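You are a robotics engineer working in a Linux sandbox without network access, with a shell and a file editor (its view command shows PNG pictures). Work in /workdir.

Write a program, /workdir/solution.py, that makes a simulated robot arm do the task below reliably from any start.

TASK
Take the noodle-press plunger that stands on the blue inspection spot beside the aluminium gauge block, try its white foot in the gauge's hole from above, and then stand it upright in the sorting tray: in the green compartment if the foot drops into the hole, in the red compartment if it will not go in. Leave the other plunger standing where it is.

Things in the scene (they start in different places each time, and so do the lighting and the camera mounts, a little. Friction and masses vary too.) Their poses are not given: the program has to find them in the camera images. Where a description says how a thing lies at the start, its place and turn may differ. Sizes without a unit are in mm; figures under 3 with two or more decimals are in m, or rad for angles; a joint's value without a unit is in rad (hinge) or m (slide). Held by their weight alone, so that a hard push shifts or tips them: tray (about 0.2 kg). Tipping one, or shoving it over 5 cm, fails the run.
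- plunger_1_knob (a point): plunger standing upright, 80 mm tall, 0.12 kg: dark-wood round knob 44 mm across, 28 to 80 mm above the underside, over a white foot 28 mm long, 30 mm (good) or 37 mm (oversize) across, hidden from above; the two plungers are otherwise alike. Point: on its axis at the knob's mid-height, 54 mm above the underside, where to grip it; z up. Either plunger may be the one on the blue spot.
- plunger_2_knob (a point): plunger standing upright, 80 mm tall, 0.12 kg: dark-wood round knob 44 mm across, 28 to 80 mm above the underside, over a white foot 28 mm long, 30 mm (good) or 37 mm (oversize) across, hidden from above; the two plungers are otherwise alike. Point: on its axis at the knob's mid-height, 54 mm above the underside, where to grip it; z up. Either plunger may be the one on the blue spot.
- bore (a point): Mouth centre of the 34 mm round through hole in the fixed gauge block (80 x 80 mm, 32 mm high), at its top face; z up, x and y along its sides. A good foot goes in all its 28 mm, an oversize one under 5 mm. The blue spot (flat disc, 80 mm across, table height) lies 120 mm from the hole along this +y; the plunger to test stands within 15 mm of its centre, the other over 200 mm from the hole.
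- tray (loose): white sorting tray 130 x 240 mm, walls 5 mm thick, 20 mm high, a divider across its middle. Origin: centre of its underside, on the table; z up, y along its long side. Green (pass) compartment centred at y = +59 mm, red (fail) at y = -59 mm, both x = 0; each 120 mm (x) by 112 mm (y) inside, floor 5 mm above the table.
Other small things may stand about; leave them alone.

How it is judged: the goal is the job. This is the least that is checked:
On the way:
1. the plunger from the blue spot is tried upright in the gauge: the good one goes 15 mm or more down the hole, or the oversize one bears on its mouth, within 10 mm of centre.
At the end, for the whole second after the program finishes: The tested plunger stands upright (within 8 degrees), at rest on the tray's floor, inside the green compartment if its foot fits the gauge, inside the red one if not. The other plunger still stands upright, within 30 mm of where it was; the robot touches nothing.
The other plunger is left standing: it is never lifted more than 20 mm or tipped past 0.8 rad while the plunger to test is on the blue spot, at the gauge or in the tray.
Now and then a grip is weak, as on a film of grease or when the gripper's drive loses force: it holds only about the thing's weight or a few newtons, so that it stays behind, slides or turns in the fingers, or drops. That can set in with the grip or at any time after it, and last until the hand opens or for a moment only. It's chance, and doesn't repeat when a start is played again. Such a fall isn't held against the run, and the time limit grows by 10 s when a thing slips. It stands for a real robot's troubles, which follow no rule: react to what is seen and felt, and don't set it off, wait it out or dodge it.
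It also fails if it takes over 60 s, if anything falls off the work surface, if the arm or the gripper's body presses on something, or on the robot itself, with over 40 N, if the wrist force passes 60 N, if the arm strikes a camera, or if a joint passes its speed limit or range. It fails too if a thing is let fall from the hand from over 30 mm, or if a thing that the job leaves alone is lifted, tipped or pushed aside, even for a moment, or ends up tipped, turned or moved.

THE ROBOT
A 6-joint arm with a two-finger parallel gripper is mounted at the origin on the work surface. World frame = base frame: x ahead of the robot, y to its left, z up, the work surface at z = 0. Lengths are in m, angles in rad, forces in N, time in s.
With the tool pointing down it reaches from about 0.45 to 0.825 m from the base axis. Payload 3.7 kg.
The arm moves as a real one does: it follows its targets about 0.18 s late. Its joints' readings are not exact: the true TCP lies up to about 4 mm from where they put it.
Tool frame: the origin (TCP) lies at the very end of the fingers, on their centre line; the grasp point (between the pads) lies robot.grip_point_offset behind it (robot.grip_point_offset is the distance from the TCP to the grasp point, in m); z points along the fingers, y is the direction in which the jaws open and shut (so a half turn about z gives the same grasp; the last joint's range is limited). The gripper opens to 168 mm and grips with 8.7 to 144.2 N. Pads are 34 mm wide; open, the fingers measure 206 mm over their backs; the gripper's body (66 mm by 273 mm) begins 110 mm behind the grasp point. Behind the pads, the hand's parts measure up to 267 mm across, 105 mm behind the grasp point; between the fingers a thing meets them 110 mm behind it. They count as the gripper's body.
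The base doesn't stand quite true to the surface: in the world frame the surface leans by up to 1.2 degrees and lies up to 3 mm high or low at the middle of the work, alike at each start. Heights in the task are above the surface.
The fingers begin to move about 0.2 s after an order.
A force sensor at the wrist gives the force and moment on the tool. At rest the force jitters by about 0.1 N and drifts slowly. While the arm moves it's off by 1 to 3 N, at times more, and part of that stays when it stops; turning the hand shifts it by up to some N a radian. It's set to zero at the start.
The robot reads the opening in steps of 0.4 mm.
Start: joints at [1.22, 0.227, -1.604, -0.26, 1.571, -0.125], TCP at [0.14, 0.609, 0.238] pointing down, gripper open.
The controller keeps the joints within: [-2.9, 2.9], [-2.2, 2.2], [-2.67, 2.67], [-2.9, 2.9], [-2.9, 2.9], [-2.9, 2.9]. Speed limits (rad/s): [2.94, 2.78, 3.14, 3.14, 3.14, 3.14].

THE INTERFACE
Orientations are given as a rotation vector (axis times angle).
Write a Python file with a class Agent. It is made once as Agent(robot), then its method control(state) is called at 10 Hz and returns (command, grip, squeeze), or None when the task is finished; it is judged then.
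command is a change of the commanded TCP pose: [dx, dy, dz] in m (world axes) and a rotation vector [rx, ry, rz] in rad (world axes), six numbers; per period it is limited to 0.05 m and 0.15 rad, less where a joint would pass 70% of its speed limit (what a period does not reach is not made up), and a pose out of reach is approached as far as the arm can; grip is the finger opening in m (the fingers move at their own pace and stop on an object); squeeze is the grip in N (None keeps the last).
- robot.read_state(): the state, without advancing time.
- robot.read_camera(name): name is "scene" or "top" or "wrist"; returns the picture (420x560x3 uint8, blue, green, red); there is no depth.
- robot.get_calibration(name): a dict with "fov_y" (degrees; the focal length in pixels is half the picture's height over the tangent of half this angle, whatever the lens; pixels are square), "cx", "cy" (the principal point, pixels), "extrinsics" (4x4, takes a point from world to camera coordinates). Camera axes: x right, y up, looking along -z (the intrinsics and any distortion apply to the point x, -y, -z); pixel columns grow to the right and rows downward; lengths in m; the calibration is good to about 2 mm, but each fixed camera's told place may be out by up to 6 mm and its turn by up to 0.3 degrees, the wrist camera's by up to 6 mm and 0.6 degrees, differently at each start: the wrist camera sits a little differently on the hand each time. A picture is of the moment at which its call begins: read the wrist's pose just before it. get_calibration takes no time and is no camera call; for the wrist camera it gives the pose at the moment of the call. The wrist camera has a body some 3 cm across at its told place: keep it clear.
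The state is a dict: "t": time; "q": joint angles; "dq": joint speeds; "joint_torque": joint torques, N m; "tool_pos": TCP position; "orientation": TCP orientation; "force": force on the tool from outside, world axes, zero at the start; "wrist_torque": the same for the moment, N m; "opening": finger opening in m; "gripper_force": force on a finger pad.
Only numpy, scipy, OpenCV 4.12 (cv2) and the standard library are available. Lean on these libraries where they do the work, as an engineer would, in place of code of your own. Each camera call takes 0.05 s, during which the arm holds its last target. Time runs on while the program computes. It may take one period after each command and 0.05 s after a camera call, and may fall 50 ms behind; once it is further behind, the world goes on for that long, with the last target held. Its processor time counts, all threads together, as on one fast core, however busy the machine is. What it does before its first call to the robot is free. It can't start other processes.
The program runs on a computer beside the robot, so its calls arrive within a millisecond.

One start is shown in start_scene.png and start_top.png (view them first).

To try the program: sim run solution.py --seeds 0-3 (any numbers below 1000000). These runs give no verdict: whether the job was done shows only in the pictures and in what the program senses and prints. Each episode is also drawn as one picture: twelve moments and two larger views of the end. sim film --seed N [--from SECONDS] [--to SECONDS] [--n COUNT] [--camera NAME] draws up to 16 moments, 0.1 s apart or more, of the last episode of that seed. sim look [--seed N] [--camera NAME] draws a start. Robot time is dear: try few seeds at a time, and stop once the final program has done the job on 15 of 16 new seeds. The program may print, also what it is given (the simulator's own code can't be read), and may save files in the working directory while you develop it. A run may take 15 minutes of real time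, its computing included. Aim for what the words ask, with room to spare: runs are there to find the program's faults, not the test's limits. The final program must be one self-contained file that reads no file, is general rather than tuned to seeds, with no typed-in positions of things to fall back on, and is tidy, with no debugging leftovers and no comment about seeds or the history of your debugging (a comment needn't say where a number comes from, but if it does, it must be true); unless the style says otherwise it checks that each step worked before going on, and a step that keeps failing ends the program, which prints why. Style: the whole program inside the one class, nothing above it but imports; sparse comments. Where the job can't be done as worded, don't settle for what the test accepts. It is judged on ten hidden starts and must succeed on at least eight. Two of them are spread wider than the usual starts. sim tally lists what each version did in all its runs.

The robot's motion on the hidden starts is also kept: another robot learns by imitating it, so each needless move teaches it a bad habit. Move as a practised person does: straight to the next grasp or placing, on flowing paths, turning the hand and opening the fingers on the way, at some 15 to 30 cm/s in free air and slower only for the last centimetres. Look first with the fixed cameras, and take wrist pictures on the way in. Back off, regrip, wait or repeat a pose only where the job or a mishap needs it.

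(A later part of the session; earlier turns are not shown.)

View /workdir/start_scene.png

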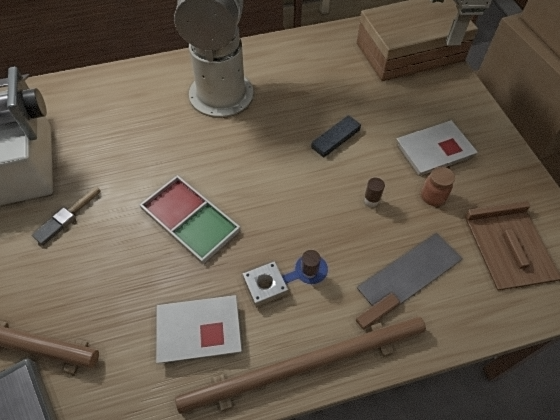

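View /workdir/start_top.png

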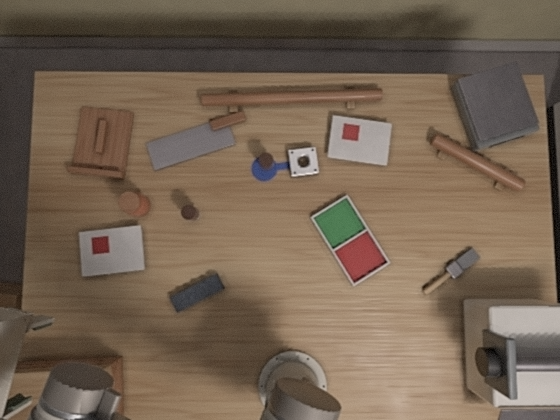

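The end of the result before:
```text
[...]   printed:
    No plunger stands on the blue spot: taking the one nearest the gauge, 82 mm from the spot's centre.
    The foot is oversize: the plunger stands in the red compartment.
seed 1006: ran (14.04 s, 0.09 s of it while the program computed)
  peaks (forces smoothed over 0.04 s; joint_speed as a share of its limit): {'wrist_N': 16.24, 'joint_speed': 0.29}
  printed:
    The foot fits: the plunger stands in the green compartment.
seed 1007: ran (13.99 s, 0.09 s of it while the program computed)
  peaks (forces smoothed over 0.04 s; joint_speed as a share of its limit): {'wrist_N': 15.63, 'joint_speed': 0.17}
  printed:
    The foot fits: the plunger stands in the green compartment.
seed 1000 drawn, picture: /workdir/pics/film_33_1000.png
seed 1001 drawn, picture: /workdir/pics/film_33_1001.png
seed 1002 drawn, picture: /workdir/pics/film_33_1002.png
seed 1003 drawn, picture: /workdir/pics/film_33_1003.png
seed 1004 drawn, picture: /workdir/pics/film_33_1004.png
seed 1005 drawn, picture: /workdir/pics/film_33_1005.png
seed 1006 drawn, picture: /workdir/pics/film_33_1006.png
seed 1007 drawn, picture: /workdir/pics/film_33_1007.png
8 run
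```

```bash
cd /workdir; sim run solution.py --seeds 1008-1015 | grep -v drawn; cat > dev/ends.py <<'E'
import cv2,glob,numpy as np,sys
T=[]
for s in range(int(sys.argv[1]),int(sys.argv[1])+8):
    im=cv2.imread(sorted(glob.glob('pics/film_*_%d.png'%s))[-1])
    a=cv2.resize(im[40:210,40:290],(400,272));b=cv2.resize(im[490:660,940:1190],(400,272),interpolation=2)
    w=cv2.resize(im[800:1040,170:480],(351,272))
    T.append(cv2.putText(np.hstack([a,b,w]),str(s),(5,25),0,.9,(0,255,255),2))
cv2.imwrite(sys.argv[2],np.vstack([np.hstack(T[i:i+2]) for i in range(0,8,2)]))
E
python3 dev/ends.py 1000 dev/v0.png; python3 dev/ends.py 1008 dev/v1.png
```

View /workdir/dev/v0.png

View /workdir/dev/v1.png

```text
seed 1008: ran (13.68 s, 0.08 s of it while the program computed)
  peaks (forces smoothed over 0.04 s; joint_speed as a share of its limit): {'wrist_N': 20.1, 'joint_speed': 0.21}
  printed:
    The foot is oversize: the plunger stands in the red compartment.
seed 1009: ran (14.23 s, 0.08 s of it while the program computed)
  peaks (forces smoothed over 0.04 s; joint_speed as a share of its limit): {'wrist_N': 27.14, 'joint_speed': 0.2}
  printed:
    The foot is oversize: the plunger stands in the red compartment.
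seed 1010: ran (13.65 s, 0.1 s of it while the program computed)
  peaks (forces smoothed over 0.04 s; joint_speed as a share of its limit): {'wrist_N': 25.58, 'joint_speed': 0.22}
  printed:
    The foot fits: the plunger stands in the green compartment.
seed 1011: ran (14.55 s, 0.1 s of it while the program computed)
  peaks (forces smoothed over 0.04 s; joint_speed as a share of its limit): {'wrist_N': 19.58, 'joint_speed': 0.22}
  printed:
    The foot fits: the plunger stands in the green compartment.
seed 1012: ran (14.68 s, 0.08 s of it while the program computed)
  peaks (forces smoothed over 0.04 s; joint_speed as a share of its limit): {'wrist_N': 27.22, 'joint_speed': 0.2}
  printed:
    The foot fits: the plunger stands in the green compartment.
seed 1013: ran (13.59 s, 0.09 s of it while the program computed)
  peaks (forces smoothed over 0.04 s; joint_speed as a share of its limit): {'wrist_N': 22.72, 'joint_speed': 0.21}
  printed:
    The foot is oversize: the plunger stands in the red compartment.
seed 1014: ran (14.9 s, 0.1 s of it while the program computed)
  peaks (forces smoothed over 0.04 s; joint_speed as a share of its limit): {'wrist_N': 17.02, 'joint_speed': 0.2}
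  printed:
    No plunger stands on the blue spot: taking the one nearest the gauge, 124 mm from the spot's centre.
    The foot is oversize: the plunger stands in the red compartment.
seed 1015: ran (14.46 s, 0.11 s of it while the program computed)
  peaks (forces smoothed over 0.04 s; joint_speed as a share of its limit): {'wrist_N': 25.34, 'joint_speed': 0.23}
  printed:
    No plunger stands on the blue spot: taking the one nearest the gauge, 122 mm from the spot's centre.
    The foot is oversize: the plunger stands in the red compartment.
8 run
```

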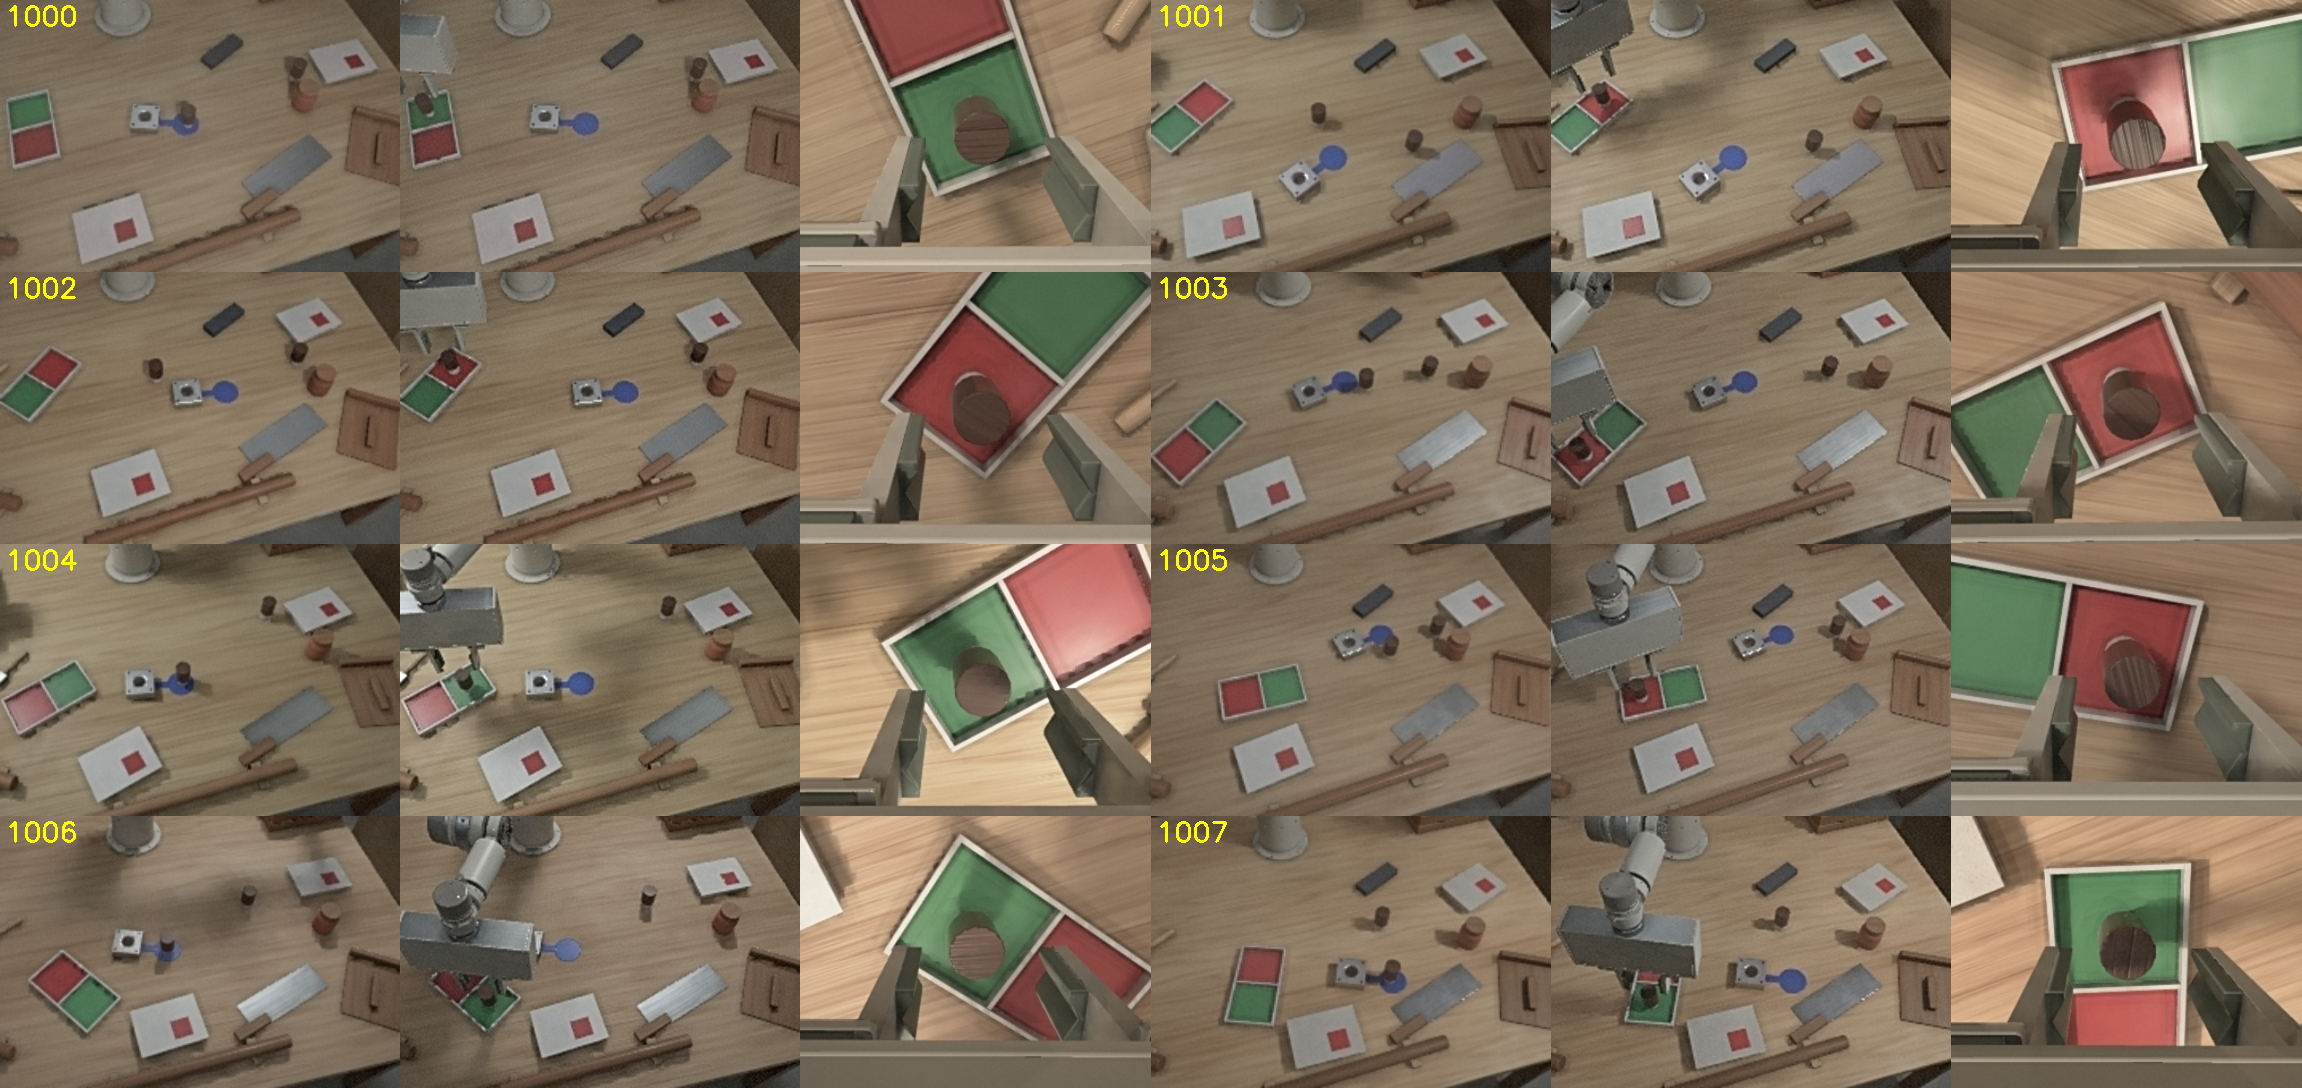

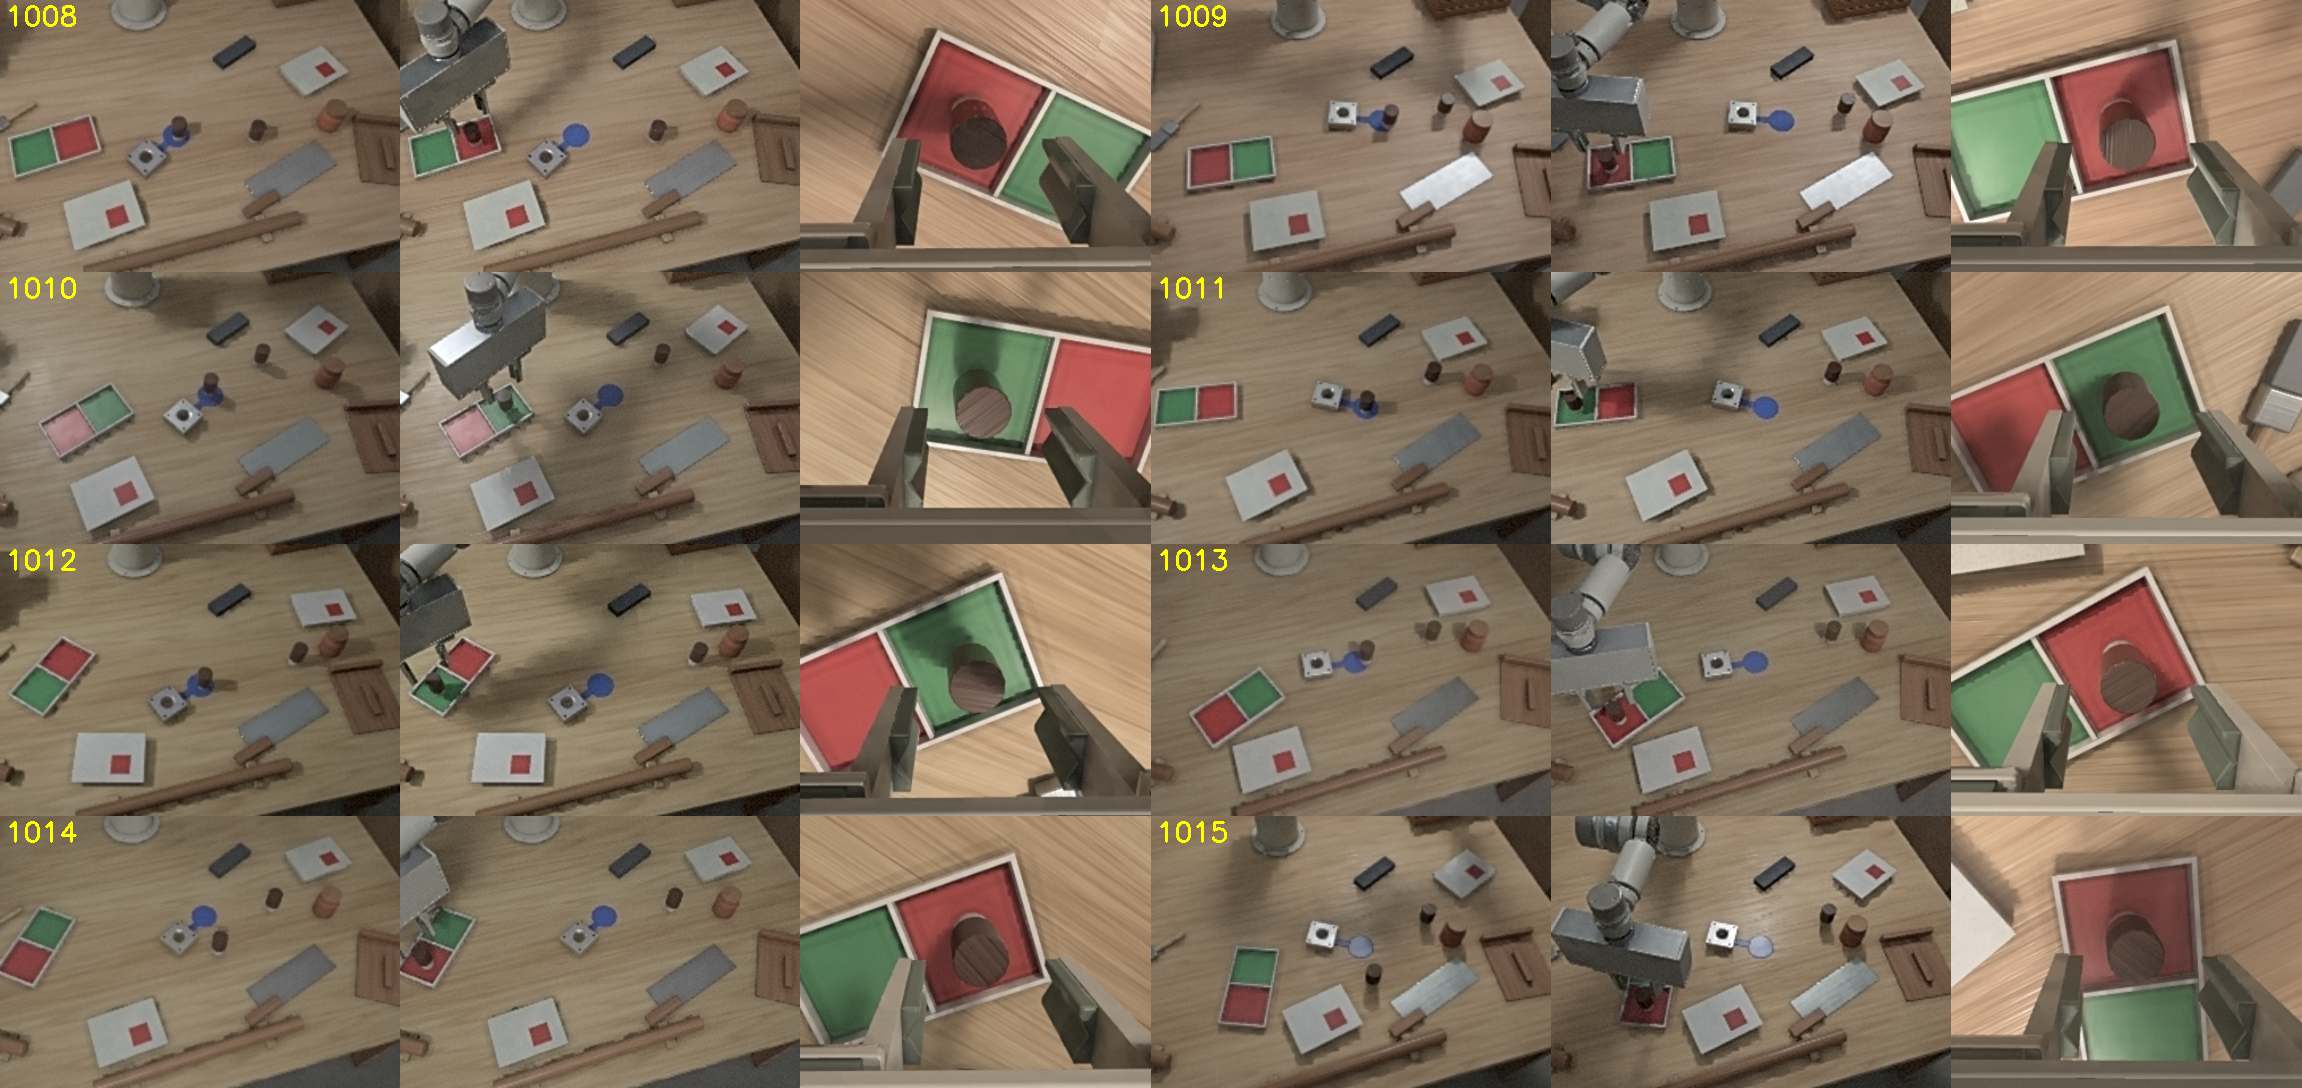

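```bash
cd /workdir && sim tally | tail -40; python3 -m py_compile solution.py && wc -l solution.py && grep -n '^[a-zA-Z]' solution.py
```

```text
versions 1-1: 3 runs
version 2, dev/ex.py: 1 runs, on seeds 1; peak wrist force 47 N, highest fall 0 mm, largest shift of a thing to be left alone 0 mm
version 3, dev/logged.py: 7 runs, on seeds 1,4-9; peak wrist force 32 N, highest fall 0 mm, largest shift of a thing to be left alone 0 mm
version 4, dev/logged.py: 1 runs, on seeds 6; peak wrist force 24 N, highest fall 0 mm, largest shift of a thing to be left alone 0 mm
version 5, dev/logged.py: 1 runs, on seeds 4; peak wrist force 7 N, highest fall 24 mm, largest shift of a thing to be left alone 0 mm
version 6, dev/logged.py: 1 runs, on seeds 9; peak wrist force 61 N, highest fall 16 mm, largest shift of a thing to be left alone 0 mm
version 7, dev/logged.py: 1 runs, on seeds 5; peak wrist force 25 N, highest fall 22 mm, largest shift of a thing to be left alone 0 mm
version 8, dev/logged.py: 1 runs, on seeds 9; peak wrist force 19 N, highest fall 0 mm, largest shift of a thing to be left alone 0 mm
version 9, dev/logged.py: 1 runs, on seeds 24; peak wrist force 30 N, highest fall 23 mm, largest shift of a thing to be left alone 0 mm
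version 10, dev/logged.py: 4 runs, on seeds 20,32-33,36; peak wrist force 34 N, highest fall 0 mm, largest shift of a thing to be left alone 0 mm
version 11, dev/logged.py: 2 runs, on seeds 2,37; peak wrist force 24 N, highest fall 64 mm, largest shift of a thing to be left alone 0 mm
version 12, dev/logged.py: 2 runs, on seeds 2,37; peak wrist force 28 N, highest fall 36 mm, largest shift of a thing to be left alone 0 mm
version 13, solution.py as it stands: 16 runs, on seeds 1000-1015; peak wrist force 33 N, highest fall 0 mm, largest shift of a thing to be left alone 0 mm
866 solution.py
1:import cv2
2:import numpy as np
3:from scipy import ndimage
4:from scipy.optimize import least_squares
5:from scipy.spatial.transform import Rotation
8:class Agent:
```

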